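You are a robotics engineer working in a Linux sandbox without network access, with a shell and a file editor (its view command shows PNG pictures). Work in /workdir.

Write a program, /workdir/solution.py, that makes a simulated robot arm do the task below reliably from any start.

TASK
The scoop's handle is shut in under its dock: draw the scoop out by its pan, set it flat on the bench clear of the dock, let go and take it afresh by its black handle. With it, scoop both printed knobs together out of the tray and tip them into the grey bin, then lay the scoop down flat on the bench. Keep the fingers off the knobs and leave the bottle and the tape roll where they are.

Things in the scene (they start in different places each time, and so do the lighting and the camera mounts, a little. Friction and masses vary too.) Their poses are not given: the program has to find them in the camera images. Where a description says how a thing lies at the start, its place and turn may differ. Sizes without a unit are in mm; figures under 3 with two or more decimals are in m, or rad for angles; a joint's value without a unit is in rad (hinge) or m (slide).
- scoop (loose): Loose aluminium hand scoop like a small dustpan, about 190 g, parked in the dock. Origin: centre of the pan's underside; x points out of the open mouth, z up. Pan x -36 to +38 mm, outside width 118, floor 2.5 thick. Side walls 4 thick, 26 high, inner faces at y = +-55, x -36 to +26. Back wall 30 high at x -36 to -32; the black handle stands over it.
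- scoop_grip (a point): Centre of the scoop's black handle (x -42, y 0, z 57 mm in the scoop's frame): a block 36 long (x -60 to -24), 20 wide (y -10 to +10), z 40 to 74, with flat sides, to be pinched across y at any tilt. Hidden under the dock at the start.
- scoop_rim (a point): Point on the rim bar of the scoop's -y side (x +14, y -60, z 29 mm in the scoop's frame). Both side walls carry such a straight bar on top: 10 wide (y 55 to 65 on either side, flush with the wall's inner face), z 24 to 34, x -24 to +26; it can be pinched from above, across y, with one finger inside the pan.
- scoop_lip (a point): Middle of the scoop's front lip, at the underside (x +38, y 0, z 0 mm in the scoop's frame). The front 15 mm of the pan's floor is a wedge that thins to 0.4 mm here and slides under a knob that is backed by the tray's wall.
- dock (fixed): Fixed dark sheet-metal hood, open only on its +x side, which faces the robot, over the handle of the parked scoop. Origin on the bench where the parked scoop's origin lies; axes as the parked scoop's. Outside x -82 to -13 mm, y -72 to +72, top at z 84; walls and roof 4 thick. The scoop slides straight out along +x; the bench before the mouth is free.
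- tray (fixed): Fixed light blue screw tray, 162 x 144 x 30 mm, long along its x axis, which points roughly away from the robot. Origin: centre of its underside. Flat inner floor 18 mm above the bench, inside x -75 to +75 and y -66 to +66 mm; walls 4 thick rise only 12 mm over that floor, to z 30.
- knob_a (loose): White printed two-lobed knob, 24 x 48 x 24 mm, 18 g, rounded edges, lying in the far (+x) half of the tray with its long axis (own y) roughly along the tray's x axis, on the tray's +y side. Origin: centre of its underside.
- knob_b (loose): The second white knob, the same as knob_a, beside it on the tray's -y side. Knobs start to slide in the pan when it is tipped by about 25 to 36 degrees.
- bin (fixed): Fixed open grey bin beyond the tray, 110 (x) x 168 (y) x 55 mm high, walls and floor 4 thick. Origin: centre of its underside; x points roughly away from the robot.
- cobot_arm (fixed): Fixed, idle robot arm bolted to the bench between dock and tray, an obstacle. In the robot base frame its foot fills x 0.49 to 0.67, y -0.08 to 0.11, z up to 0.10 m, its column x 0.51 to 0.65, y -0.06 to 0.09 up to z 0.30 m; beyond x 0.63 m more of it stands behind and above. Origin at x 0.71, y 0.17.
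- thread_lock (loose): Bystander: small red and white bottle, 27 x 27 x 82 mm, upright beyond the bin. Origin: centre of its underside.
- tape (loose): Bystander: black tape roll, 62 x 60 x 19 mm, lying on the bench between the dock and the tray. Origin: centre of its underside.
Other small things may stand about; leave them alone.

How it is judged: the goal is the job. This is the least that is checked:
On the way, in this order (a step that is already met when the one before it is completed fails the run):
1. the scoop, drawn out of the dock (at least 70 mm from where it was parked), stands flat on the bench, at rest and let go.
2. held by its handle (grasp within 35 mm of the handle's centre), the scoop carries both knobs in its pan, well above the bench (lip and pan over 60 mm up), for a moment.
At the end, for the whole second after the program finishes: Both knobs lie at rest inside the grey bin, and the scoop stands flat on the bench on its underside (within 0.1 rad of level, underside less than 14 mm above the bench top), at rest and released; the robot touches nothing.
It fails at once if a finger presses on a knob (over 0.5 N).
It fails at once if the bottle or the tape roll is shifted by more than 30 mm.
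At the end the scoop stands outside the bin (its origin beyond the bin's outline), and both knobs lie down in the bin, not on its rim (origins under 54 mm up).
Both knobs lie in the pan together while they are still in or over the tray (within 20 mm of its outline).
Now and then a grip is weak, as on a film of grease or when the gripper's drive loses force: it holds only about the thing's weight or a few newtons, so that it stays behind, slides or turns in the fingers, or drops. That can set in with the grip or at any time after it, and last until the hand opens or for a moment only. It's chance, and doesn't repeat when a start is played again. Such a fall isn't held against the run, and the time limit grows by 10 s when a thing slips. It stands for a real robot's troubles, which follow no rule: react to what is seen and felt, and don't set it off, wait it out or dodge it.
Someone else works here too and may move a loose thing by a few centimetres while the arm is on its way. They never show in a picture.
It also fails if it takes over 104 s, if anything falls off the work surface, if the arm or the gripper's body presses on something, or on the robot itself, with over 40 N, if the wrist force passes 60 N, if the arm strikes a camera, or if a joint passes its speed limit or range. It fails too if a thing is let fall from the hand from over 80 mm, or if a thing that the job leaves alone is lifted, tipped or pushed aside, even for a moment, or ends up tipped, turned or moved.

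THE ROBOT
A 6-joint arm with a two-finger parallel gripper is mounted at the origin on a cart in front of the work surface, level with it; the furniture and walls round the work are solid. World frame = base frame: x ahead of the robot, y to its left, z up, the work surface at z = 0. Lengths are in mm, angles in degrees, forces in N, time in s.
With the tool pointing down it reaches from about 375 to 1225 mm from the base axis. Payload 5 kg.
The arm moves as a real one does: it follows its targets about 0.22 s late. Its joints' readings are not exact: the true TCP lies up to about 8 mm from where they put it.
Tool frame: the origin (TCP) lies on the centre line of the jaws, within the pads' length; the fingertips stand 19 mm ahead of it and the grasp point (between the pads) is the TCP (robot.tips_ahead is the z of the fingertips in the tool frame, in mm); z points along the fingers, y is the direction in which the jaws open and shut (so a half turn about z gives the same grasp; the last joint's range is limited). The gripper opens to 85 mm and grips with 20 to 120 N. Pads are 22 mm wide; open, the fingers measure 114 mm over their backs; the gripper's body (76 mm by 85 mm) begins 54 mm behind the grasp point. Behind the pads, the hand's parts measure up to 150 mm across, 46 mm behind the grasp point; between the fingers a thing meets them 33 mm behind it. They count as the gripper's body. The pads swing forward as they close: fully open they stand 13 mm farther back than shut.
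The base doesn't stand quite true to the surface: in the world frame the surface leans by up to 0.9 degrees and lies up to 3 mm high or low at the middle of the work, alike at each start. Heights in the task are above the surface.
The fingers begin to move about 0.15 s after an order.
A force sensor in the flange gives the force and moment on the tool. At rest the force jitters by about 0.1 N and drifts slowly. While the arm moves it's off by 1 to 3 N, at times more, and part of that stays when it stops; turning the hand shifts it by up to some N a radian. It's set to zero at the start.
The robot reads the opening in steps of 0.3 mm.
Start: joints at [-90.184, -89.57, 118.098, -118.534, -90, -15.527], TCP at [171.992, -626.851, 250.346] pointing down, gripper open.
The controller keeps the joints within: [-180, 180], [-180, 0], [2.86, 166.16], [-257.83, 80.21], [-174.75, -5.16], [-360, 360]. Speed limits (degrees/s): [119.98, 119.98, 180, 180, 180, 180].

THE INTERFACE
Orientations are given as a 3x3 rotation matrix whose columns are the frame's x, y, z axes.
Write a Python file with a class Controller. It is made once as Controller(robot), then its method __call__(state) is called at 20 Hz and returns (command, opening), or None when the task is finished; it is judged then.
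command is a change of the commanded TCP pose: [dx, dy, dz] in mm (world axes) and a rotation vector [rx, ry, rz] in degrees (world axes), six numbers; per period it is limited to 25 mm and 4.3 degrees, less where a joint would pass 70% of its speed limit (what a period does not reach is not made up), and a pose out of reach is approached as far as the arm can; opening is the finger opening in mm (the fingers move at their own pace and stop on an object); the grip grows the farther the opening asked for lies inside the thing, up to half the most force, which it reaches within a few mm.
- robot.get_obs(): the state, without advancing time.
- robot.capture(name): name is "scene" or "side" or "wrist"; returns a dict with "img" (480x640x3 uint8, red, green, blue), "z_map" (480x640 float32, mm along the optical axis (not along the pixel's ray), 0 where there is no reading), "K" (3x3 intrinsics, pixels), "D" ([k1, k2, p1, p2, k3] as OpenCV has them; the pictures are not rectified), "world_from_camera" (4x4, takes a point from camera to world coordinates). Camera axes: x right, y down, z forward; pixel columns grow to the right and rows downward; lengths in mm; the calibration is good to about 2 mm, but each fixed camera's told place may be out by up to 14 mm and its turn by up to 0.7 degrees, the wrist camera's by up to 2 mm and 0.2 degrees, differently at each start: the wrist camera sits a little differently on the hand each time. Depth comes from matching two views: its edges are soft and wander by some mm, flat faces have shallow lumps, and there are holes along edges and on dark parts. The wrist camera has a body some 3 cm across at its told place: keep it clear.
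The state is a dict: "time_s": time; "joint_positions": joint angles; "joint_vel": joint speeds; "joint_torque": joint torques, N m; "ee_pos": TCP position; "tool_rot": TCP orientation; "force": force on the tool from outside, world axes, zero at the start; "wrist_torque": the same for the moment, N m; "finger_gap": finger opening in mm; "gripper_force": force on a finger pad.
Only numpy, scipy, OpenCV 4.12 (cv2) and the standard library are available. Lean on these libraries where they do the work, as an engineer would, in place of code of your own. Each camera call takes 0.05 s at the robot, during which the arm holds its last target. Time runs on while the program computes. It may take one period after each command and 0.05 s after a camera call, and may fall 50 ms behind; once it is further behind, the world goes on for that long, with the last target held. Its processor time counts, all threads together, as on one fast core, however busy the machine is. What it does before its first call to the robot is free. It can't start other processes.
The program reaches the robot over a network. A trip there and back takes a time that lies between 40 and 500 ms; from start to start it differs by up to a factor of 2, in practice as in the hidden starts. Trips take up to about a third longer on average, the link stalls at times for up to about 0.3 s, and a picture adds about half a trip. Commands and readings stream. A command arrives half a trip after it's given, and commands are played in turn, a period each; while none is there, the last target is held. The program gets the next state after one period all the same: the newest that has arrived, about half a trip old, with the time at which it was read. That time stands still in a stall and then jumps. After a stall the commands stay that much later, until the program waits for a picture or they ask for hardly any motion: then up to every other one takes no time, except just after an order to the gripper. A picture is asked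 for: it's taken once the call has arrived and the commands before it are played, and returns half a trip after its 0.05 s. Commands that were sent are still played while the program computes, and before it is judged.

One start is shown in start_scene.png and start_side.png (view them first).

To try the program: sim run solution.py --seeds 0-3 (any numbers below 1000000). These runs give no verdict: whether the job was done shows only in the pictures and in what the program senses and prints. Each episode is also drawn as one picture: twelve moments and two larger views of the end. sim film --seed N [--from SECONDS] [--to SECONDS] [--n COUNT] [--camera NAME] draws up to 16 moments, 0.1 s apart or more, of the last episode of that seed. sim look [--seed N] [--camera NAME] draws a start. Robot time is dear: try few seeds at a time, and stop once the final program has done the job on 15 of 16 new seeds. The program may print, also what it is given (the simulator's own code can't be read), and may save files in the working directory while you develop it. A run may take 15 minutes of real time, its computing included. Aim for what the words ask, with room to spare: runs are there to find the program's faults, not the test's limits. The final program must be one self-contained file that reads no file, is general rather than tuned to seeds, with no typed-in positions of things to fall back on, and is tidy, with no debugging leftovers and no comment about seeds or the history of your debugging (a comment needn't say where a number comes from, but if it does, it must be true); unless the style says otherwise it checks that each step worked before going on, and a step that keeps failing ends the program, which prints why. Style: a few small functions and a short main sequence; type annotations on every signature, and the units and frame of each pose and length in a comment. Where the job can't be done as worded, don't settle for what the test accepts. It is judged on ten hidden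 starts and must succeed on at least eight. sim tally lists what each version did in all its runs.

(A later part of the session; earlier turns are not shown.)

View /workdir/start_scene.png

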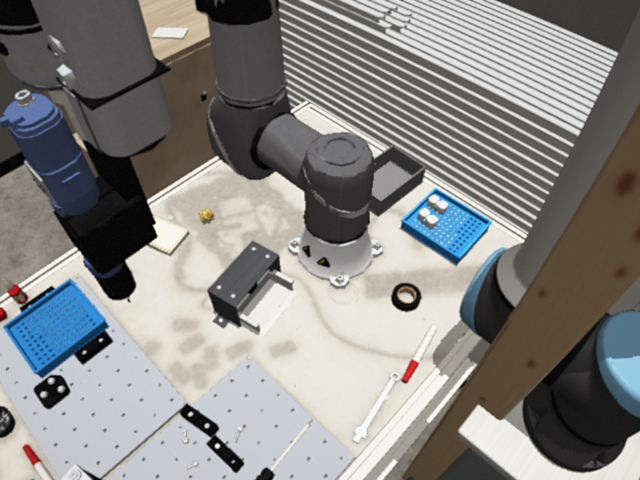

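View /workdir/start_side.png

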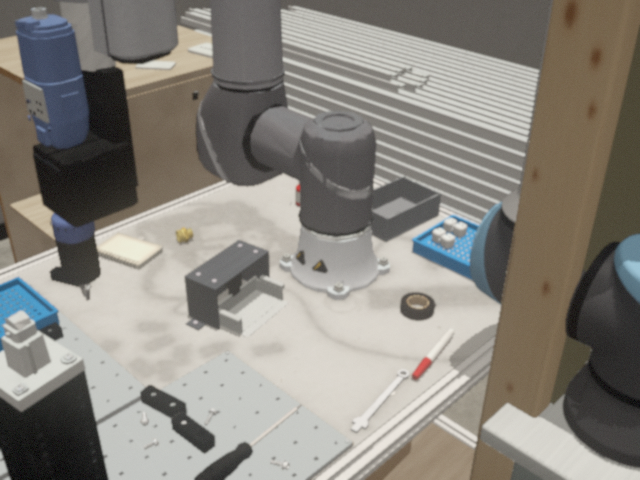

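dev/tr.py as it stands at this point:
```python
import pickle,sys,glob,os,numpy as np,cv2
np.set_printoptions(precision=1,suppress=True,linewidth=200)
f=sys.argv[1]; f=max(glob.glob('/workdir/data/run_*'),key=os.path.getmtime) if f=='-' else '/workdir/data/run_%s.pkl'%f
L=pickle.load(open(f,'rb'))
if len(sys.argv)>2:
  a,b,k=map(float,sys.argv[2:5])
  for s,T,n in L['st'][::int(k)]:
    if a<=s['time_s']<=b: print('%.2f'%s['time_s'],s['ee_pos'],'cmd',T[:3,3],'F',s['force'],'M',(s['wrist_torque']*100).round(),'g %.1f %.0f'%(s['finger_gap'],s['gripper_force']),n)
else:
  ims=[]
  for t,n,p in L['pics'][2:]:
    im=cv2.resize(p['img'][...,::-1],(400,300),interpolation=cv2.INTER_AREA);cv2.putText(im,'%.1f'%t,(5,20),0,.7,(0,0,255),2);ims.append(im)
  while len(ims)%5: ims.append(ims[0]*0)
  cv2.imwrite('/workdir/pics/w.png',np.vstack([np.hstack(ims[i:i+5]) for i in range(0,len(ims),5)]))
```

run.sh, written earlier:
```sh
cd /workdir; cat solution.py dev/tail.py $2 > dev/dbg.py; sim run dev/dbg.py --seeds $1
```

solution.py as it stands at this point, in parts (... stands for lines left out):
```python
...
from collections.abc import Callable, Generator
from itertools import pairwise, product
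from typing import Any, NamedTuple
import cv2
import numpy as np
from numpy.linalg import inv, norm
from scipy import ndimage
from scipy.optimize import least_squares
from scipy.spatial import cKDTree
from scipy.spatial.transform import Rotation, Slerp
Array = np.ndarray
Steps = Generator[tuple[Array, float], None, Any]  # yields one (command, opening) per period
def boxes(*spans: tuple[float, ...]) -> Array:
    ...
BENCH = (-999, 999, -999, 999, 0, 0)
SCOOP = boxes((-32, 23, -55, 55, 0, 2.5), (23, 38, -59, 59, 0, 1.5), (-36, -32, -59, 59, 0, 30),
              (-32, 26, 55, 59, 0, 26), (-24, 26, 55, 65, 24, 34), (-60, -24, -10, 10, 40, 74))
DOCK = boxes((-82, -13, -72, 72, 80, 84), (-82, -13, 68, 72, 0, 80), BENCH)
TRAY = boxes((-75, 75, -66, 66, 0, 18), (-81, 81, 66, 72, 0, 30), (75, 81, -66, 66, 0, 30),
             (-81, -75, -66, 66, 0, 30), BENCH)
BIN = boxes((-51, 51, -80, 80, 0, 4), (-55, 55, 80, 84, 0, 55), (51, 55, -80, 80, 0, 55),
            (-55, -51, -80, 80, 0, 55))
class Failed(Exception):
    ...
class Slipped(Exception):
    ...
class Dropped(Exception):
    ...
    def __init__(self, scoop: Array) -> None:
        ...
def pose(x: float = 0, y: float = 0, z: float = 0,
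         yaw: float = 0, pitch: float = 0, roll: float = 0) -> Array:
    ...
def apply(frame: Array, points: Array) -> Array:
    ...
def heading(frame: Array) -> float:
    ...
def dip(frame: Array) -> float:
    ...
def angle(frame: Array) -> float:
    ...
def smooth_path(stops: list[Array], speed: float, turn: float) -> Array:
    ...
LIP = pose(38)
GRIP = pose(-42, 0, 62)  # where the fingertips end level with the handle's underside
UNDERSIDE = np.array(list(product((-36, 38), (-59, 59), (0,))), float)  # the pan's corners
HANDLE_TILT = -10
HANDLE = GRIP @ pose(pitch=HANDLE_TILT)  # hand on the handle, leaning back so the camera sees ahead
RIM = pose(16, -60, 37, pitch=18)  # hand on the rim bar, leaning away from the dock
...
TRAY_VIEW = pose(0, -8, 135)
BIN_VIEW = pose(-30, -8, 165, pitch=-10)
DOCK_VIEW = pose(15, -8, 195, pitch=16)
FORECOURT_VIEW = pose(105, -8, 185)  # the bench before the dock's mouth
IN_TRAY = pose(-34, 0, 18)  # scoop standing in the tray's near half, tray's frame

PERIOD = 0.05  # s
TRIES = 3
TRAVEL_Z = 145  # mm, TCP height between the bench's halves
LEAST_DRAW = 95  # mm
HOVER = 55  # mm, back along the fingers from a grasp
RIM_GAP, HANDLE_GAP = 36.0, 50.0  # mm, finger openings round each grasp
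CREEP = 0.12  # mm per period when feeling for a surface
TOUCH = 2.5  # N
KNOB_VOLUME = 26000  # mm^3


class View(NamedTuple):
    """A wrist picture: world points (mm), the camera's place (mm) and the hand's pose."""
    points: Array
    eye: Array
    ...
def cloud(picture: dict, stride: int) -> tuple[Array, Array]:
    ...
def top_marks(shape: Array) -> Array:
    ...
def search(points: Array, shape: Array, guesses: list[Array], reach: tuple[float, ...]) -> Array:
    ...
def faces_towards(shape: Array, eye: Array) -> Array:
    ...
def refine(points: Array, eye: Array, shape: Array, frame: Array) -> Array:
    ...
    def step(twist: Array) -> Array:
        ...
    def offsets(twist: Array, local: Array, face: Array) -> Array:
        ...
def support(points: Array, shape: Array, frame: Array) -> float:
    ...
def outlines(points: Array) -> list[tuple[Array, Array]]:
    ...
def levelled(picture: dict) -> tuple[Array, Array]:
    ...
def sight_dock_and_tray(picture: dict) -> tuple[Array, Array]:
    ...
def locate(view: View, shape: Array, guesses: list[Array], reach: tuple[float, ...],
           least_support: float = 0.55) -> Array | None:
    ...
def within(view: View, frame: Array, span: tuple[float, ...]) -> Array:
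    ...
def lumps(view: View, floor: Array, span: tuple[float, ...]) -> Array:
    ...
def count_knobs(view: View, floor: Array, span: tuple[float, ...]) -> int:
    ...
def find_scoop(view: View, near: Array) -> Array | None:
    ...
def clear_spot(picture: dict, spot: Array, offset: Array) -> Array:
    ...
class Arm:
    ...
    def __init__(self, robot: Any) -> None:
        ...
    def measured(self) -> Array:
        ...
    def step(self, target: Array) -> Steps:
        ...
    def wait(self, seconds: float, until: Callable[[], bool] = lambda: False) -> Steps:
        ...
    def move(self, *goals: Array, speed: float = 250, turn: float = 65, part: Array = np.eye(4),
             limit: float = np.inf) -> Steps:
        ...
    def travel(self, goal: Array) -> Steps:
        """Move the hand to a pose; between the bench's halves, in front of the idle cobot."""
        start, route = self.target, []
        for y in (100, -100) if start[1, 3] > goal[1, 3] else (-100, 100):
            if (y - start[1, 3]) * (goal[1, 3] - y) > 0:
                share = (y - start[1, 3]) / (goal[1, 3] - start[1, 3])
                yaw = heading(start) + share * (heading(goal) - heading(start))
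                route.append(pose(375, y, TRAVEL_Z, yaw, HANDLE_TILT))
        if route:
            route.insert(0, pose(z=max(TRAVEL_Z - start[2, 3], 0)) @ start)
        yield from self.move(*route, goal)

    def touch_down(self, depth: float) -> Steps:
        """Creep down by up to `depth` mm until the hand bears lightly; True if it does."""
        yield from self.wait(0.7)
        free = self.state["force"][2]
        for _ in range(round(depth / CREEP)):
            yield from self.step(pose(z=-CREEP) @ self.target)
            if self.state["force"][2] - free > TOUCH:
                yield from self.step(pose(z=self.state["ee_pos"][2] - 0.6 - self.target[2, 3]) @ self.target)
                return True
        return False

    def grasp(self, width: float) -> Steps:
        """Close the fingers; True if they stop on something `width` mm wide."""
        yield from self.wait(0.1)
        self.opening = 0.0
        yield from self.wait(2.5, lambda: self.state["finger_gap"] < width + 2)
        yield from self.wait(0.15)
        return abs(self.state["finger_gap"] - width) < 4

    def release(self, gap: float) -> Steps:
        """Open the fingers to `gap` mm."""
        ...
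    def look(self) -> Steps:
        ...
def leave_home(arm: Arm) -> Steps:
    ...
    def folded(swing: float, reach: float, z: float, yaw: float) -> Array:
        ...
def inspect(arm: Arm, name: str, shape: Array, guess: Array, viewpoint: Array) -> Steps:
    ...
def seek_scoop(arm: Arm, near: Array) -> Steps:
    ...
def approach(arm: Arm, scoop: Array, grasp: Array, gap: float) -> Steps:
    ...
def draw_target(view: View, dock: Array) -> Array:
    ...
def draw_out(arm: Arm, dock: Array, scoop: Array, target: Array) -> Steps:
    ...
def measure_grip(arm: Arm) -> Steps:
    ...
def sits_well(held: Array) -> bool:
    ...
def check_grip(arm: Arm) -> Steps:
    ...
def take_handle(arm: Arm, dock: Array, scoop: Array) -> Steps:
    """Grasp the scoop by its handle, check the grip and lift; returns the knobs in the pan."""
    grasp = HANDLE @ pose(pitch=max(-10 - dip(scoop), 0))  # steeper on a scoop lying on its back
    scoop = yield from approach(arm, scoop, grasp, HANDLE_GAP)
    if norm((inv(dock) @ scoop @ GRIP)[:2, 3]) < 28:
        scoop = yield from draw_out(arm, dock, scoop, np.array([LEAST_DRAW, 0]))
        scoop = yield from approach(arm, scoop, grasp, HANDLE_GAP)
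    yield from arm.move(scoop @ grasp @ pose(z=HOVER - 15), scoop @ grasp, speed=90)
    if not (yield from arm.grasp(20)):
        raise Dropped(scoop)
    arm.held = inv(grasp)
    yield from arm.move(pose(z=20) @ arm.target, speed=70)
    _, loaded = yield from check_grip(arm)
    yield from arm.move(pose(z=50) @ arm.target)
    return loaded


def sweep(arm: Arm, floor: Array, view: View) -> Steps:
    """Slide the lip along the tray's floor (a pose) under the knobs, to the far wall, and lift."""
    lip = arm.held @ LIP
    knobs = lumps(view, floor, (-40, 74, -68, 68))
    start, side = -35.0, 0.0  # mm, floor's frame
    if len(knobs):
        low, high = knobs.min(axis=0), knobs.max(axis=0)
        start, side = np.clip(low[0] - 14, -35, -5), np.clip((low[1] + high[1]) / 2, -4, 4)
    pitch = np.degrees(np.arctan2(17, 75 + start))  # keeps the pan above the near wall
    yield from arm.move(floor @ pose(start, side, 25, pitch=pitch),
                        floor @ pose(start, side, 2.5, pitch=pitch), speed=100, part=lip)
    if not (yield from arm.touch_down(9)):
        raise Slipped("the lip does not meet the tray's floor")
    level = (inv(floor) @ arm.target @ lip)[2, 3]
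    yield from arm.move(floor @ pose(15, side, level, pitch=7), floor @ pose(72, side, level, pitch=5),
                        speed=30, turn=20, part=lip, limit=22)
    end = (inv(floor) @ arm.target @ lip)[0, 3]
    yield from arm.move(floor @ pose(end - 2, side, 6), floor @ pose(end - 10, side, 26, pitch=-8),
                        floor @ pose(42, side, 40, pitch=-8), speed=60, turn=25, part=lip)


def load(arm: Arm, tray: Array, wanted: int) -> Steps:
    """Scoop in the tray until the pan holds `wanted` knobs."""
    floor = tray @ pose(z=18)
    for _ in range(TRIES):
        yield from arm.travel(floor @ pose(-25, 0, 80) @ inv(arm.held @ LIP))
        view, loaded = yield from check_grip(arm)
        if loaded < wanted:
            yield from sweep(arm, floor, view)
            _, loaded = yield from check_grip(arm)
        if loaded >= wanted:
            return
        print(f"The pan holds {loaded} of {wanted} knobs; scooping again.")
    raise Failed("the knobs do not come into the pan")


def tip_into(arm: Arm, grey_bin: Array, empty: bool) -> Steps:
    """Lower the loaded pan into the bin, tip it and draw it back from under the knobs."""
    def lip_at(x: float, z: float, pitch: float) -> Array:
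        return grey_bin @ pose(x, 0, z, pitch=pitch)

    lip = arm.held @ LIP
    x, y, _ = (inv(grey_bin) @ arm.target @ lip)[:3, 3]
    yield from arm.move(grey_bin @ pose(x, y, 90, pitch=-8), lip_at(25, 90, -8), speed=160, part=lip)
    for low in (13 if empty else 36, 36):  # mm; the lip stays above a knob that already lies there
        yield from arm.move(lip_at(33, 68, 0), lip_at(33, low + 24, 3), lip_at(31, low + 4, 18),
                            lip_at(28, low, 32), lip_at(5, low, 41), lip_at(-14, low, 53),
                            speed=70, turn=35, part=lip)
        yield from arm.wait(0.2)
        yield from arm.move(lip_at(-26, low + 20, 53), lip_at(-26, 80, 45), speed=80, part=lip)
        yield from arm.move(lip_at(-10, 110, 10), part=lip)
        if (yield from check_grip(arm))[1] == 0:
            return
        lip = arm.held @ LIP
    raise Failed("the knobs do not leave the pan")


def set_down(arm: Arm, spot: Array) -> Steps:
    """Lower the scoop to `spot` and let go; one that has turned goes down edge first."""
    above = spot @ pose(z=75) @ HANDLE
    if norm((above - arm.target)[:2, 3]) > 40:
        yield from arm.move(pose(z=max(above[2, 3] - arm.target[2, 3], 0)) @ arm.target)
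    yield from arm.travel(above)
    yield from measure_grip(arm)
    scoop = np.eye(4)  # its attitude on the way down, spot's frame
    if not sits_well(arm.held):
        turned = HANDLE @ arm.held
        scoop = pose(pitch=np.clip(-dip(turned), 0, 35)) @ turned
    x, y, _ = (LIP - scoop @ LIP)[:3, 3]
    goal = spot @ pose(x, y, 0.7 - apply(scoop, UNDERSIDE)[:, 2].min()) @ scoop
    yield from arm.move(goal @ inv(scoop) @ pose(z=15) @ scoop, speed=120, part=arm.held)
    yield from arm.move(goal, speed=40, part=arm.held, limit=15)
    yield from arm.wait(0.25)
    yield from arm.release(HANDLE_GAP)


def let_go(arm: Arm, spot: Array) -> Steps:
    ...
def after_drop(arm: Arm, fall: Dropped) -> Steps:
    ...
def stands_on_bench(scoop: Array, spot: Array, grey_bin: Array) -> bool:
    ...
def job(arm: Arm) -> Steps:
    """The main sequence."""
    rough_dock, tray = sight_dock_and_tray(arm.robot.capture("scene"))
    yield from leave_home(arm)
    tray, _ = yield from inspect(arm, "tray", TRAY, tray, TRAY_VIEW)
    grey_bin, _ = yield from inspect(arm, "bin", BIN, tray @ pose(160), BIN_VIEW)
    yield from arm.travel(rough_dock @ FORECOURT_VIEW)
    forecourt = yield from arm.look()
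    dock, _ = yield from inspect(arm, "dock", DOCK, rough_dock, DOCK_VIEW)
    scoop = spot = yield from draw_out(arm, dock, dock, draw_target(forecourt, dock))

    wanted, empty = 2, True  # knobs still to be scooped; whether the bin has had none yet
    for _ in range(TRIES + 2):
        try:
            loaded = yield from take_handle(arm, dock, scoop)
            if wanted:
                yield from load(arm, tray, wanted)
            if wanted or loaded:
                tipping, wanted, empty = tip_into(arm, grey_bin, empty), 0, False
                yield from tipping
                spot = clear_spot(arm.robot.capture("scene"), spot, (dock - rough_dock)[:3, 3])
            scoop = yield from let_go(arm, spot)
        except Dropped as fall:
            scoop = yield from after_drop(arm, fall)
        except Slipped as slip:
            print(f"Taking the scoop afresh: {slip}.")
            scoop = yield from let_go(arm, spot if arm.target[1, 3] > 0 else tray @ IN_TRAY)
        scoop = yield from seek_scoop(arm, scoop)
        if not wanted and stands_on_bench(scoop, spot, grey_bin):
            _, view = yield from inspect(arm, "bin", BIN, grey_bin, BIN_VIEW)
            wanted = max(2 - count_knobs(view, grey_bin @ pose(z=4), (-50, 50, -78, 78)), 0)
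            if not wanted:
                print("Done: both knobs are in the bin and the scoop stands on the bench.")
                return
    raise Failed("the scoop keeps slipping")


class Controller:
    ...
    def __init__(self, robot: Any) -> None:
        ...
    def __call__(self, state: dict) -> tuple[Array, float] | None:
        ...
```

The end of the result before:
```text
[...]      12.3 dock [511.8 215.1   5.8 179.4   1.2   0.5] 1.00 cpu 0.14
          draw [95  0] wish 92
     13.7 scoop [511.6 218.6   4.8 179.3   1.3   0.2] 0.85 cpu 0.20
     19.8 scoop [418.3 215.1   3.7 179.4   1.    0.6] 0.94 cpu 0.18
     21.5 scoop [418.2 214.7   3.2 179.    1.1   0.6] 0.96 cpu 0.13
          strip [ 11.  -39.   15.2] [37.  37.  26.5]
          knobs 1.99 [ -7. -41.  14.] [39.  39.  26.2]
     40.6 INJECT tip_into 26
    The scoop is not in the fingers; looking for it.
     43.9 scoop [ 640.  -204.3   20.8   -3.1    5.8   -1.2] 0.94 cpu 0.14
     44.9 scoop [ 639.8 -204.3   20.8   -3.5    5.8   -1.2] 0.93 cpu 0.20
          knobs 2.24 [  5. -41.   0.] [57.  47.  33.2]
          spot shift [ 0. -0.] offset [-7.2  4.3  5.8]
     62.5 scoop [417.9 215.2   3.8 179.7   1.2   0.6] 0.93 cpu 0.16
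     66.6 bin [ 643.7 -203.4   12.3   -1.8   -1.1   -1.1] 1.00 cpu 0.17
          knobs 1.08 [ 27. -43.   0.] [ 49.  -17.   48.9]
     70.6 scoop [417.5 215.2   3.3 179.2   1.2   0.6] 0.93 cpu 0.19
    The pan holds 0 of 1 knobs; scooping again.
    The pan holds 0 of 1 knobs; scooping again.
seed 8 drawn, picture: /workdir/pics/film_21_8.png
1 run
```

```bash
cd /workdir; sim film --seed 8 --from 45 --to 56 --n 16 --camera wrist; cd dev; python3 - <<'E'
import pickle,numpy as np
np.set_printoptions(precision=1,suppress=True)
L=pickle.load(open('../data/run_219269686.pkl','rb'))
for s,T,n in L['st']:
    if np.linalg.norm(s['force'])>14: print('%.2f'%s['time_s'],s['force'],s['finger_gap'],n)
E
python3 tr.py 219269686 34 36 2;python3 tr.py 219269686 62 66 3
```

View /workdir/pics/part_3_8.png

```text
picture: /workdir/pics/part_3_8.png
15.56 [ -0.6 -17.4  11.8] 8.346 draw_out/grasp/wait
15.61 [ -0.6 -17.2  11.3] 8.346 draw_out/grasp/wait
15.66 [ -0.5 -17.   11.4] 8.346 draw_out/grasp/wait
15.71 [ -0.8 -16.8  12. ] 8.346 draw_out/move
15.76 [ -0.8 -17.   12.2] 8.346 draw_out/move
15.81 [ -1.1 -17.3  12.2] 8.346 draw_out/move
15.86 [ -1.1 -17.1  12.2] 8.346 draw_out/move
15.89 [ -1.1 -17.1  12.3] 8.346 draw_out/move
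15.96 [ -1.2 -17.1  12.2] 8.346 draw_out/move
16.01 [  1.4 -16.9   9.3] 8.346 draw_out/move
16.06 [  5.3 -17.2   4.4] 8.346 draw_out/move
16.11 [  5.4 -16.6   2.5] 8.346 draw_out/move
16.16 [  5.2 -15.6   1.3] 8.346 draw_out/move
16.21 [  5.1 -15.4   1. ] 8.346 draw_out/move
16.26 [  5.3 -14.5   1. ] 8.346 draw_out/move
16.31 [  4.9 -14.3   0.9] 8.346 draw_out/move
16.36 [  5.3 -13.1   0.3] 8.988 draw_out/move
29.00 [  6.1 -10.8   7.6] 8.346 draw_out/release/wait
29.05 [  5.7 -10.5   7.6] 8.346 draw_out/release/wait
59.23 [-17.4   3.   38.2] 18.939 load/sweep/sweep/touch_down/wait
59.29 [-15.2  -0.   30.9] 18.939 load/sweep/sweep/touch_down/wait
59.34 [-17.8  -0.   33.8] 18.939 load/sweep/sweep/touch_down/wait
59.38 [-12.3  -2.2  24. ] 18.939 load/sweep/sweep/touch_down/wait
59.43 [-14.1  -2.3  25.7] 18.939 load/sweep/sweep/touch_down/wait
59.48 [-17.1  -0.1  35.5] 18.939 load/sweep/sweep/touch_down/wait
59.53 [-16.1  -2.3  29.4] 18.939 load/sweep/sweep/touch_down/wait
59.59 [-16.7  -0.7  33.5] 18.939 load/sweep/sweep/touch_down/wait
59.63 [-16.7  -0.1  34.3] 18.939 load/sweep/sweep/touch_down/wait
59.69 [-16.5   0.3  34.8] 18.939 load/sweep/sweep/touch_down/wait
59.73 [-16.8  -0.   34.7] 18.939 load/sweep/sweep/touch_down
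59.79 [-17.4   0.4  35.8] 18.939 load/sweep/sweep/touch_down
59.84 [-17.6   0.6  36.3] 18.939 load/sweep/sweep/touch_down
59.88 [-17.6   0.5  36.5] 18.939 load/sweep/sweep/touch_down
59.93 [-17.8   0.6  36.4] 18.939 load/sweep/sweep/touch_down
59.99 [-17.9   0.7  36.7] 18.939 load/sweep/sweep/touch_down
60.04 [-18.3   1.1  37.4] 18.939 load/sweep/sweep/touch_down
60.09 [-13.1  -3.2  23. ] 18.939 load/sweep/sweep/move
60.14 [-15.5  -2.4  29.2] 18.939 load/sweep/sweep/move
60.19 [-15.8  -1.4  30.9] 18.939 load/sweep/sweep/move
60.23 [-16.4  -0.8  32.2] 18.939 load/sweep/sweep/move
60.28 [-16.7  -0.5  33.6] 18.939 load/sweep/sweep/move
60.33 [-13.7  -1.8  29.3] 18.939 load/sweep/sweep/move
60.38 [-7.1 -4.8 16.4] 18.939 load/sweep/sweep/move
60.44 [-5.2 -5.3 12. ] 18.939 load/sweep/sweep/move
60.49 [-6.1 -5.3 11.6] 18.939 load/sweep/sweep/move
60.53 [-9.  -5.8 14.3] 18.939 load/sweep/sweep/move
60.59 [-12.5  -3.9  17.2] 18.939 load/sweep/sweep/move
60.64 [-12.5  -3.2  17.9] 18.939 load/sweep/sweep/move
60.67 [-12.6  -2.5  17.7] 18.939 load/sweep/sweep/move
60.74 [-12.6  -2.3  17.5] 18.939 load/sweep/sweep/move
60.78 [-12.1  -2.2  17.7] 18.939 load/sweep/sweep/move
60.84 [-12.3  -2.3  18.1] 18.939 load/sweep/sweep/move
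60.89 [-12.7  -2.   18.1] 18.939 load/sweep/sweep/move
60.94 [-11.8  -2.4  18.4] 18.939 load/sweep/sweep/move
60.99 [-12.2  -2.4  18. ] 18.939 load/sweep/sweep/move
61.02 [-12.5  -2.3  17.9] 18.939 load/sweep/sweep/move
61.09 [-13.   -2.7  17.5] 18.939 load/sweep/sweep/move
61.14 [-12.6  -2.2  17.9] 18.939 load/sweep/sweep/move
61.19 [-12.9  -1.9  17.2] 18.939 load/sweep/sweep/move
61.24 [-12.2  -2.2  17.1] 18.939 load/sweep/sweep/move
61.28 [-12.8  -2.1  17.7] 18.939 load/sweep/sweep/move
61.34 [-12.9  -1.4  17.4] 18.939 load/sweep/sweep/move
61.39 [-13.4  -2.1  17.5] 18.939 load/sweep/sweep/move
61.43 [-13.4  -2.5  17.3] 18.939 load/sweep/sweep/move
61.49 [-13.   -2.2  16.8] 18.939 load/sweep/sweep/move
61.54 [-12.8  -2.1  16.2] 18.939 load/sweep/sweep/move
61.59 [-12.7  -1.9  15.8] 18.939 load/sweep/sweep/move
61.63 [-12.2  -2.   15.9] 18.939 load/sweep/sweep/move
61.69 [-12.7  -1.9  15.3] 18.939 load/sweep/sweep/move
61.71 [-12.4  -2.2  15.5] 18.939 load/sweep/sweep/move
61.78 [-12.2  -1.4  15.9] 18.939 load/sweep/sweep/move
61.84 [-11.9  -2.2  15.9] 18.939 load/sweep/sweep/move
61.89 [-12.   -1.7  16. ] 18.939 load/sweep/sweep/move
61.94 [-12.4  -2.2  16. ] 18.939 load/sweep/sweep/move
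61.98 [-12.5  -1.6  15.5] 18.939 load/sweep/sweep/move
62.04 [-12.7  -1.9  16.1] 18.939 load/sweep/sweep/move
62.09 [-12.6  -2.1  16.2] 18.939 load/sweep/sweep/move
62.13 [-12.7  -2.3  16. ] 18.939 load/sweep/sweep/move
62.19 [-12.8  -2.2  15.9] 18.939 load/sweep/sweep/move
62.24 [-12.5  -2.   15.6] 18.939 load/sweep/sweep/move
62.29 [-12.1  -2.2  15.7] 18.939 load/sweep/sweep/move
62.34 [-12.8  -2.2  15.9] 18.939 load/sweep/sweep/move
62.36 [-12.1  -2.3  15.9] 18.939 load/sweep/sweep/move
62.43 [-12.6  -1.9  15.5] 18.939 load/sweep/sweep/move
62.49 [-12.5  -1.9  15.6] 18.939 load/sweep/sweep/move
62.53 [-12.3  -1.8  15.5] 18.939 load/sweep/sweep/move
62.57 [-12.7  -2.6  15.1] 18.939 load/sweep/sweep/move
62.62 [-12.3  -1.7  15.7] 18.939 load/sweep/sweep/move
62.69 [-12.1  -2.3  15.3] 18.939 load/sweep/sweep/move
62.72 [-12.2  -2.4  14.9] 18.939 load/sweep/sweep/move
62.77 [-12.4  -2.6  15.2] 18.939 load/sweep/sweep/move
62.81 [-12.1  -1.8  14.8] 18.939 load/sweep/sweep/move
62.88 [-12.3  -1.9  15.2] 18.939 load/sweep/sweep/move
62.94 [-12.2  -1.8  15.2] 18.939 load/sweep/sweep/move
62.99 [-12.7  -2.   14.9] 18.939 load/sweep/sweep/move
63.03 [-13.1  -2.4  15.6] 18.939 load/sweep/sweep/move
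63.07 [-12.6  -2.1  15.5] 18.939 load/sweep/sweep/move
63.14 [-12.3  -2.1  15.3] 18.939 load/sweep/sweep/move
63.16 [-12.3  -2.1  15.4] 18.939 load/sweep/sweep/move
63.21 [-12.3  -1.9  14.9] 18.939 load/sweep/sweep/move
63.28 [-11.8  -2.   14.8] 18.939 load/sweep/sweep/move
63.34 [-12.   -1.9  14.8] 18.939 load/sweep/sweep/move
63.39 [-11.9  -1.9  14.5] 18.939 load/sweep/sweep/move
63.44 [-11.5  -2.3  13.7] 18.939 load/sweep/sweep/move
63.49 [-10.9  -3.3  11.8] 18.939 load/sweep/sweep/move
34.02 [470.5 240.   67.7] cmd [470.3 240.   66.1] F [  3.7 -10.2  -0.5] M [-32. -48.  13.] g 50.1 0 take_handle/grasp/wait
34.12 [470.3 240.   66.8] cmd [470.3 240.   66.1] F [  4.1 -10.1  -0.8] M [-33. -49.  13.] g 47.5 0 take_handle/grasp/wait
34.22 [470.3 240.   66.4] cmd [470.3 240.   66.1] F [  3.8 -10.2  -0.9] M [-33. -48.  14.] g 33.1 0 take_handle/grasp/wait
34.32 [470.4 240.   66.3] cmd [470.3 240.   66.1] F [  3.  -11.3   2.6] M [-44.  27.  22.] g 19.3 59 take_handle/grasp/wait
34.39 [470.6 240.   66.4] cmd [470.3 240.   66.1] F [  4.2 -10.7   3.5] M [-34. -26.  16.] g 19.3 59 take_handle/grasp/wait
34.39 [470.6 240.   66.4] cmd [470.3 240.   67.6] F [  4.2 -10.7   3.5] M [-34. -26.  16.] g 19.3 59 take_handle/move
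34.61 [470.6 240.   66.4] cmd [470.3 240.   71.1] F [  3.8 -10.9   4.4] M [-36. -12.  17.] g 19.3 59 take_handle/move
34.69 [470.6 240.   66.4] cmd [470.3 240.   76.5] F [  3.8 -10.9   4.4] M [-37. -10.  17.] g 19.3 59 take_handle/move
34.81 [470.5 240.   66.4] cmd [470.3 240.   81.7] F [  5.  -10.3  -0.9] M [-24. -59.  12.] g 19.3 59 take_handle/move
34.92 [470.2 240.   67.1] cmd [470.3 240.   84.9] F [  4.1 -10.1  -3.4] M [-35. -63.  14.] g 19.3 59 take_handle/move
35.02 [470.1 240.   69.4] cmd [470.3 240.   86.1] F [  4.1 -10.2  -4.2] M [-33. -63.  14.] g 19.3 59 take_handle/move
35.12 [470.1 240.   73.3] cmd [470.3 240.   86.1] F [  4.4 -10.6  -3.5] M [-34. -63.  13.] g 19.3 59 take_handle/check_grip/measure_grip/look/wait
35.22 [470.2 240.   77.9] cmd [470.3 240.   86.1] F [  3.7 -10.4  -3.1] M [-34. -58.  13.] g 19.3 57 take_handle/check_grip/measure_grip/look/wait
35.32 [470.3 240.   81.7] cmd [470.3 240.   86.1] F [  4.  -10.5  -2.7] M [-40. -62.  14.] g 19.3 53 take_handle/check_grip/measure_grip/look/wait
35.77 [470.2 240.   86. ] cmd [470.2 240.1  91.5] F [  4.  -10.3  -3.4] M [-35. -61.  14.] g 19.3 53 let_go/set_down/travel/move
35.89 [470.2 240.   86. ] cmd [469.9 240.4 104. ] F [  3.9 -10.3  -3.2] M [-34. -60.  13.] g 19.3 53 let_go/set_down/travel/move
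35.99 [470.2 240.   86.1] cmd [469.5 240.8 119.8] F [  3.8 -10.5  -3.3] M [-35. -61.  14.] g 19.3 53 let_go/set_down/travel/move
62.09 [ 457.6 -236.6  103.1] cmd [ 470.2 -237.2  101.8] F [-12.6  -2.1  16.2] M [-7. 64.  3.] g 18.9 68 load/sweep/sweep/move
62.24 [ 461.8 -237.   103. ] cmd [ 474.5 -237.6  101.7] F [-12.5  -2.   15.6] M [-9. 65.  4.] g 18.9 68 load/sweep/sweep/move
62.36 [ 465.1 -237.3  102.9] cmd [ 478.8 -238.1  101.6] F [-12.1  -2.3  15.9] M [-9. 63.  4.] g 18.9 68 load/sweep/sweep/move
62.53 [ 470.1 -237.9  102.8] cmd [ 483.1 -238.5  101.5] F [-12.3  -1.8  15.5] M [-7. 60.  3.] g 18.9 68 load/sweep/sweep/move
62.69 [ 474.6 -238.3  102.7] cmd [ 487.3 -239.   101.4] F [-12.1  -2.3  15.3] M [-9. 59.  3.] g 18.9 68 load/sweep/sweep/move
62.81 [ 477.9 -238.7  102.6] cmd [ 490.1 -239.3  101.3] F [-12.1  -1.8  14.8] M [-7. 59.  3.] g 18.9 68 load/sweep/sweep/move
62.99 [ 483.2 -239.2  102.4] cmd [ 491.1 -239.4  101.3] F [-12.7  -2.   14.9] M [-9. 59.  4.] g 18.9 68 load/sweep/sweep/move
63.14 [ 487.1 -239.6  102.3] cmd [ 489.4 -239.2  100.3] F [-12.3  -2.1  15.3] M [-7. 59.  5.] g 18.9 68 load/sweep/sweep/move
63.28 [ 489.8 -239.9  102.2] cmd [ 485.  -238.8   98.9] F [-11.8  -2.   14.8] M [-7. 56.  2.] g 18.9 68 load/sweep/sweep/move
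63.44 [ 490.9 -240.1  102. ] cmd [ 478.7 -238.1   99.5] F [-11.5  -2.3  13.7] M [-21.  55.   1.] g 18.9 68 load/sweep/sweep/move
63.58 [ 489.7 -239.8  101. ] cmd [ 472.  -237.4  102.4] F [-4.9 -3.6  3.2] M [-48. -57.  -2.] g 18.9 66 load/sweep/sweep/move
63.74 [ 484.9 -238.9   99.2] cmd [ 464.7 -236.5  105.7] F [-6.  -2.8 -4.4] M [-0. 71.  2.] g 18.9 65 load/sweep/sweep/move
63.89 [ 479.  -238.2   99.7] cmd [ 458.  -235.8  111.3] F [-6.1 -2.9 -4.7] M [-1. 84.  2.] g 18.9 65 load/sweep/sweep/move
64.03 [ 472.7 -237.5  101.7] cmd [ 451.4 -235.   115.7] F [-6.6 -2.4 -3.8] M [  1. 103.   0.] g 18.9 65 load/sweep/sweep/move
64.18 [ 465.7 -236.6  105.3] cmd [ 447.8 -234.6  118.1] F [-6.8 -2.6 -4.7] M [  1. 112.   0.] g 18.9 65 load/sweep/sweep/move
64.34 [ 458.5 -235.8  110.5] cmd [ 447.3 -234.5  118.5] F [-7.2 -2.8 -3.8] M [  3. 114.  -1.] g 18.9 65 load/check_grip/measure_grip/look/wait
64.49 [ 452.6 -235.1  114.7] cmd [ 447.3 -234.5  118.5] F [-6.5 -2.9 -4.6] M [  4. 117.   1.] g 18.9 65 load/check_grip/measure_grip/look/wait
64.61 [ 449.5 -234.7  116.8] cmd [ 447.1 -234.9  119.5] F [-6.5 -2.9 -4.1] M [  3. 118.  -1.] g 18.9 65 tip_into/move
65.20 [ 447.2 -234.4  118.3] cmd [ 446.  -238.   128.8] F [-5.9 -3.1 -4.7] M [  1. 114.  -0.] g 18.9 65 tip_into/move
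65.35 [ 447.1 -234.4  118.5] cmd [ 448.  -243.8  143.5] F [-6.2 -2.9 -4.5] M [  4. 115.  -0.] g 18.9 65 tip_into/move
65.51 [ 446.6 -235.7  122.3] cmd [ 461.5 -243.4  152.8] F [-5.7 -2.9 -5.1] M [  4. 118.   1.] g 18.9 65 tip_into/move
65.57 [ 446.3 -236.8  125.4] cmd [ 484.1 -239.2  154.1] F [-6.4 -3.  -4.3] M [  3. 121.   1.] g 18.9 65 tip_into/move
65.81 [ 451.  -243.   143.2] cmd [ 507.7 -234.9  154.5] F [-6.  -3.9 -3.4] M [-16. 120.  -1.] g 18.9 65 tip_into/move
65.92 [ 454.2 -243.8  147.9] cmd [ 531.3 -230.6  154.9] F [-8.1 -3.3 -4.8] M [-17. 139.  -1.] g 18.9 65 tip_into/move
```

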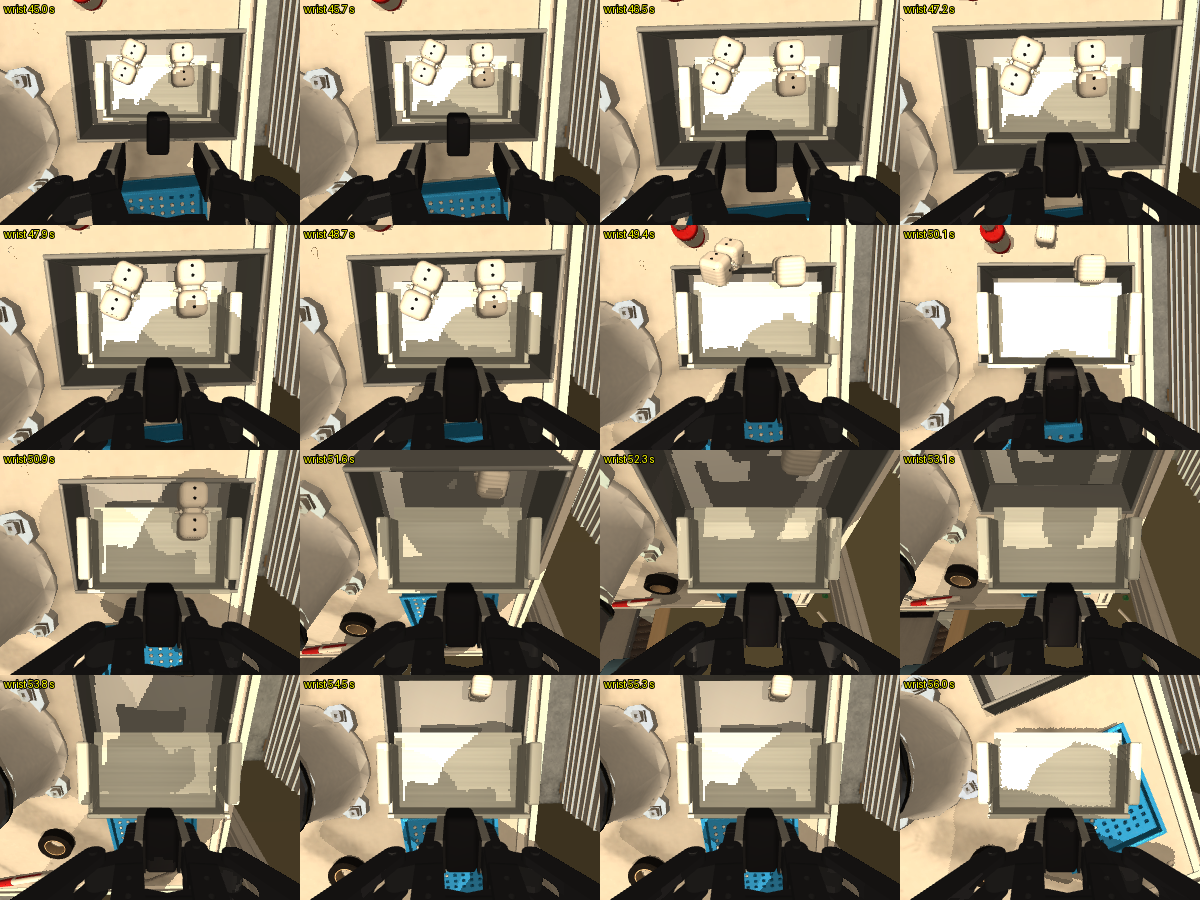

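```bash
cd /workdir; python3 - <<'E'
s=open('solution.py').read()
def rep(a,b):
    global s
    assert a in s,a
    s=s.replace(a,b)
def between(a,b,new):
    global s
    s=s[:s.index(a)]+new+s[s.index(b):]
rep('''        if route:
            route.insert(0, pose(z=max(TRAVEL_Z - start[2, 3], 0)) @ start)
        yield from self.move(*route, goal)
''','''        rise = TRAVEL_Z - start[2, 3] if route else 0
        if self.held is not None and norm((goal - start)[:2, 3]) > 40:
            rise = max(rise, CARRY_Z - apply(start @ self.held, UNDERSIDE)[:, 2].min())
        yield from self.move(pose(z=max(rise, 0)) @ start, *route, goal)
''')
rep("TRAVEL_Z = 145  # mm, TCP height between the bench's halves\n","TRAVEL_Z = 150  # mm, TCP height between the bench's halves\nCARRY_Z = 85  # mm, height of the scoop's lowest corner before it moves sideways\n")
between("    def touch_down","    def grasp",'''    def touch_down(self, depth: float) -> Steps:
        """Creep down by up to `depth` mm; True if the hand then bears lightly on something."""
        free = self.state["force"][2]
        yield from self.wait(0.7, lambda: self.state["force"][2] - free > 4 * TOUCH)
        if self.state["force"][2] - free > 4 * TOUCH:  # struck it before the creep began
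            return False
        free = self.state["force"][2]
        for _ in range(round(depth / CREEP)):
            yield from self.step(pose(z=-CREEP) @ self.target)
            if self.state["force"][2] - free > TOUCH:
                overshoot = self.state["ee_pos"][2] - self.target[2, 3]
                yield from self.step(pose(z=overshoot - PRELOAD) @ self.target)
                return True
        return False

''')
rep("TOUCH = 2.5  # N\n","TOUCH = 2.5  # N, rise in force that counts as contact\nPRELOAD = 0.6  # mm past contact, which keeps the lip on the floor\n")
rep('''        raise Slipped("the lip does not meet the tray's floor")
''','''        yield from arm.move(pose(z=30) @ arm.target)
        return
''')
rep('''    _, loaded = yield from check_grip(arm)
    yield from arm.move(pose(z=50) @ arm.target)
    return loaded
''','''    return (yield from check_grip(arm))[1]
''')
rep('''check the grip and lift; returns the knobs in the pan."""''','''lift it a little and return the knobs in the pan."""''')
between("def tip_into","def set_down",'''def tip_into(arm: Arm, grey_bin: Array, empty: bool) -> Steps:
    """Lower the loaded pan into the bin, tip it and draw it back from under the knobs."""
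    def steer_lip(*stops: tuple[float, float, float], speed: float) -> Steps:
        """Take the lip through (x mm, z mm, pitch) in the bin's frame."""
        goals = [grey_bin @ pose(x, 0, z, pitch=pitch) for x, z, pitch in stops]
        yield from arm.move(*goals, speed=speed, turn=40, part=arm.held @ LIP)

    for low in (13 if empty else 36, 36):  # mm; the lip stays above a knob that already lies there
        lip = inv(grey_bin) @ arm.target @ arm.held @ LIP
        x, y, z = lip[:3, 3]
        if x > -51 and z < 55:  # already inside: go on from here
            low, tipped = max(z, 13), dip(lip) + 5
        else:
            yield from arm.move(grey_bin @ pose(x, y, 90, pitch=-8), grey_bin @ pose(25, 0, 90, pitch=-8),
                                speed=160, part=arm.held @ LIP)
            tipped = -1
        tipping = (33, 68, 0), (33, low + 24, 3), (31, low + 4, 18), (28, low, 32), (5, low, 41)
        yield from steer_lip(*(stop for stop in tipping if stop[2] > tipped), (-14, low, 53), speed=70)
        yield from arm.wait(0.2)
        yield from steer_lip((-26, low + 20, 53), (-26, 80, 45), (-10, 110, 10), speed=80)
        if (yield from check_grip(arm))[1] == 0:
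            return
    raise Failed("the knobs do not leave the pan")


''')
rep('''    above = spot @ pose(z=75) @ HANDLE
    if norm((above - arm.target)[:2, 3]) > 40:
        yield from arm.move(pose(z=max(above[2, 3] - arm.target[2, 3], 0)) @ arm.target)
    yield from arm.travel(above)
''','''    yield from arm.travel(spot @ pose(z=75) @ HANDLE)
''')
rep("    wanted, empty = 2, True  # knobs still to be scooped; whether the bin has had none yet\n","    wanted = 2  # knobs still to be scooped\n")
rep('''                tipping, wanted, empty = tip_into(arm, grey_bin, empty), 0, False
                yield from tipping
''','''                empty, wanted = wanted == 2, 0
                yield from tip_into(arm, grey_bin, empty)
''')
open('solution.py','w').write(s)
E
rm data/run_*; sh dev/run.sh 8 dev/i2.py;  sh dev/run.sh 10-15 | grep -v "tray \[\| bin \[\|spot shift \[-\?0. *-\?0.\]"
```

```text
seed 8: ran (73.7 s, 1.35 s of it while the program computed)
  peaks (forces smoothed over 0.04 s; joint_speed as a share of its limit): {'wrist_N': 8.31, 'joint_speed': 0.56}
  printed:
    /workdir/data/run_219684237.pkl
      5.4 tray [ 432.6 -195.9    8.1    2.8   -0.9   -1.2] 0.91 cpu 0.18
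          knobs 1.98 [ 13. -43.   0.] [69.  39.  26.7]
      6.9 bin [ 643.1 -204.    12.5   -1.8   -1.1   -1.1] 0.93 cpu 0.14
     12.3 dock [512.  215.4   5.9 179.2   1.2   0.4] 1.00 cpu 0.16
          draw [95  0] wish 92
     13.8 scoop [511.8 218.6   4.9 179.3   1.4   0.4] 0.83 cpu 0.21
     19.9 scoop [418.6 215.7   3.7 179.4   1.2   0.6] 0.94 cpu 0.20
     21.5 scoop [418.7 215.6   3.2 178.7   1.2   0.6] 0.94 cpu 0.18
     24.6 held [ -0.1   0.6 -19.8  -0.1  -0.1   0.1] 0.94
    Taking the scoop afresh: the scoop has moved in the fingers.
    The scoop is not in the fingers; looking for it.
     27.6 scoop [419.4 214.8   3.9 178.9   1.    0.5] 0.93 cpu 0.14
     28.7 scoop [418.7 214.8   3.3 178.4   1.1   0.6] 0.94 cpu 0.22
          strip [  9.  -37.   14.4] [37.  37.  26.6]
          knobs 1.98 [ -7.  -41.   14.1] [39.  39.  25.8]
     47.6 INJECT tip_into 26
    The scoop is not in the fingers; looking for it.
     50.7 scoop [ 641.7 -204.2   20.7   -2.6    5.7   -1.1] 0.93 cpu 0.19
     51.8 scoop [ 641.3 -203.9   20.7   -2.8    5.8   -1.1] 0.92 cpu 0.21
          knobs 2.29 [  3. -49.   0.] [57. 41. 33.]
          spot shift [-0.  0.] offset [-7.1  4.6  5.9]
     67.7 scoop [418.3 215.9   3.8 179.6   1.1   0.6] 0.94 cpu 0.21
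     71.8 bin [ 643.8 -203.4   12.3   -1.9   -1.    -1.1] 1.00 cpu 0.12
          knobs 2.07 [ 27. -55.   0.] [49.  37.  49.5]
    Done: both knobs are in the bin and the scoop stands on the bench.
seed 8 drawn, picture: /workdir/pics/film_22_8.png
1 run
seed 10: ran (58.98 s, 1.03 s of it while the program computed)
  peaks (forces smoothed over 0.04 s; joint_speed as a share of its limit): {'wrist_N': 9.94, 'joint_speed': 0.54}
  printed:
    /workdir/data/run_219842044.pkl
          knobs 1.98 [ 11. -39.   0.] [59.  43.  26.3]
     12.2 dock [561.6 232.5   6.1 175.9   1.1   0.5] 0.85 cpu 0.11
          draw [140   0] wish 142
     13.7 scoop [558.7 232.    5.2 177.9   1.2   0.4] 0.85 cpu 0.14
     20.3 scoop [423.2 240.1   2.9 177.9   1.    0.7] 0.94 cpu 0.14
     21.8 scoop [422.9 240.3   2.4 178.2   1.1   0.8] 0.94 cpu 0.13
          strip [  9. -41.   0.] [35.  35.  26.5]
          knobs 1.99 [ -7. -31.   0.] [39.  45.  25.8]
     52.7 scoop [422.8 240.1   3.  177.6   1.    0.7] 0.94 cpu 0.21
          knobs 1.79 [  3. -31.   0.] [49.  43.  25.9]
    Done: both knobs are in the bin and the scoop stands on the bench.
seed 11: ran (58.92 s, 0.95 s of it while the program computed)
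  peaks (forces smoothed over 0.04 s; joint_speed as a share of its limit): {'wrist_N': 6.79, 'joint_speed': 0.55}
  printed:
    /workdir/data/run_219842520.pkl
          knobs 2.00 [ 19. -39.  14.] [69.  39.  26.3]
     12.1 dock [ 601.4  244.2    5.4 -178.7    1.2    0.4] 0.89 cpu 0.12
          draw [160   0] wish 181
     13.6 scoop [ 597.5  245.7    4.8 -176.9    1.2    0.3] 0.86 cpu 0.16
     20.5 scoop [ 442.   241.1    1.9 -176.9    1.2    0.5] 0.93 cpu 0.19
     22.0 scoop [ 441.8  240.8    1.5 -176.8    1.2    0.6] 0.94 cpu 0.15
          strip [ 19.  -39.   15.5] [35.  35.  26.6]
          knobs 1.97 [ -7. -37.   0.] [39.  41.  26.1]
     52.8 scoop [ 442.   241.8    2.  -176.6    1.2    0.5] 0.96 cpu 0.14
          knobs 1.90 [  3. -39.   0.] [49. 39. 46.]
    Done: both knobs are in the bin and the scoop stands on the bench.
seed 12: ran (56.12 s, 1.0 s of it while the program computed)
  peaks (forces smoothed over 0.04 s; joint_speed as a share of its limit): {'wrist_N': 7.23, 'joint_speed': 0.55}
  printed:
    /workdir/data/run_219842021.pkl
          knobs 2.00 [ 15.  -39.   14.2] [65.  43.  26.2]
     11.7 dock [ 587.7  235.5    7.  -170.5    1.1    0.8] 0.89 cpu 0.11
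          draw [160   0] wish 168
     13.0 scoop [ 587.4  238.4    6.4 -170.7    1.1    0.7] 0.86 cpu 0.14
     19.6 scoop [ 431.2  208.7    4.5 -170.2    1.1    1. ] 0.94 cpu 0.14
     21.0 scoop [ 431.4  208.5    4.4 -170.9    1.2    1. ] 0.94 cpu 0.22
          strip [ 15. -41.  14.] [37.  43.  26.8]
          knobs 2.04 [ -7. -33.  14.] [39.  37.  25.9]
     50.6 scoop [ 430.9  208.6    4.7 -170.5    1.1    1. ] 0.93 cpu 0.13
          knobs 1.89 [ -1.  -33.   14.2] [45.  35.  26.3]
    Done: both knobs are in the bin and the scoop stands on the bench.
seed 13: ran (58.24 s, 1.11 s of it while the program computed)
  peaks (forces smoothed over 0.04 s; joint_speed as a share of its limit): {'wrist_N': 7.42, 'joint_speed': 0.55}
  printed:
    /workdir/data/run_219842456.pkl
          knobs 2.00 [ 13. -37.   0.] [63.  37.  26.6]
     12.1 dock [ 592.4  235.9    5.4 -166.2    0.9    0.7] 0.89 cpu 0.11
          draw [160   0] wish 172
     13.5 scoop [ 593.6  236.     5.1 -166.3    1.     0.6] 0.81 cpu 0.20
     20.7 scoop [ 436.7  198.5    3.  -165.9    0.9    0.8] 0.97 cpu 0.14
     22.2 scoop [ 437.   198.6    2.8 -166.2    1.     0.9] 0.94 cpu 0.19
          strip [ 13.  -37.   14.6] [35.  35.  26.6]
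          knobs 1.99 [ -7.  -33.   14.5] [39.  39.  26.4]
     52.4 scoop [ 436.2  198.3    3.1 -165.7    0.8    0.9] 0.94 cpu 0.19
          knobs 1.88 [  5.  -35.   14.2] [49.  39.  26.8]
    Done: both knobs are in the bin and the scoop stands on the bench.
seed 14: ran (58.31 s, 1.22 s of it while the program computed)
  peaks (forces smoothed over 0.04 s; joint_speed as a share of its limit): {'wrist_N': 6.68, 'joint_speed': 0.54}
  printed:
    /workdir/data/run_219922273.pkl
          knobs 2.04 [ 13. -35.   0.] [63. 41. 26.]
     12.4 dock [495.2 225.7   6.3 166.    1.1   0.2] 0.85 cpu 0.17
          draw [95 10] wish 75
     13.8 scoop [491.6 225.7   5.1 165.9   1.4   0.2] 0.85 cpu 0.20
     19.7 scoop [403.1 237.9   3.9 165.8   1.2   0.4] 0.96 cpu 0.20
     21.3 scoop [403.2 237.7   3.3 166.    1.1   0.5] 0.93 cpu 0.20
          strip [  9. -35.   0.] [37.  39.  26.9]
          knobs 2.00 [ -7.  -35.   14.1] [39.  39.  26.2]
     52.2 scoop [402.8 237.6   3.9 165.7   1.2   0.4] 0.96 cpu 0.20
          knobs 1.81 [  5.  -35.   14.8] [49.  37.  43.6]
    Done: both knobs are in the bin and the scoop stands on the bench.
seed 15: ran (56.13 s, 1.12 s of it while the program computed)
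  peaks (forces smoothed over 0.04 s; joint_speed as a share of its limit): {'wrist_N': 20.92, 'joint_speed': 0.54}
  printed:
    /workdir/data/run_219925066.pkl
          knobs 2.10 [ 13. -41.   0.] [61.  41.  26.5]
     11.9 dock [ 557.3  211.2    5.4 -167.2    1.2    0.9] 0.93 cpu 0.10
          draw [135   0] wish 137
     13.2 scoop [ 555.2  207.3    5.2 -165.2    1.2    0.8] 0.83 cpu 0.19
     19.6 scoop [ 428.   179.7    3.  -164.2    1.2    1.1] 0.96 cpu 0.21
     21.0 scoop [ 427.8  179.8    3.  -164.9    1.2    1.1] 0.96 cpu 0.20
          strip [ 13.  -41.   14.1] [37.  33.  26.6]
          knobs 2.05 [ -7. -29.  14.] [41. 45. 26.]
     50.5 scoop [ 427.7  179.7    3.2 -164.4    1.3    1.1] 0.96 cpu 0.20
          knobs 1.84 [  3. -29.   0.] [49.  45.  48.2]
    Done: both knobs are in the bin and the scoop stands on the bench.
seed 10 drawn, picture: /workdir/pics/film_28_10.png
seed 11 drawn, picture: /workdir/pics/film_28_11.png
seed 12 drawn, picture: /workdir/pics/film_28_12.png
seed 13 drawn, picture: /workdir/pics/film_28_13.png
seed 14 drawn, picture: /workdir/pics/film_28_14.png
seed 15 drawn, picture: /workdir/pics/film_28_15.png
6 run
```

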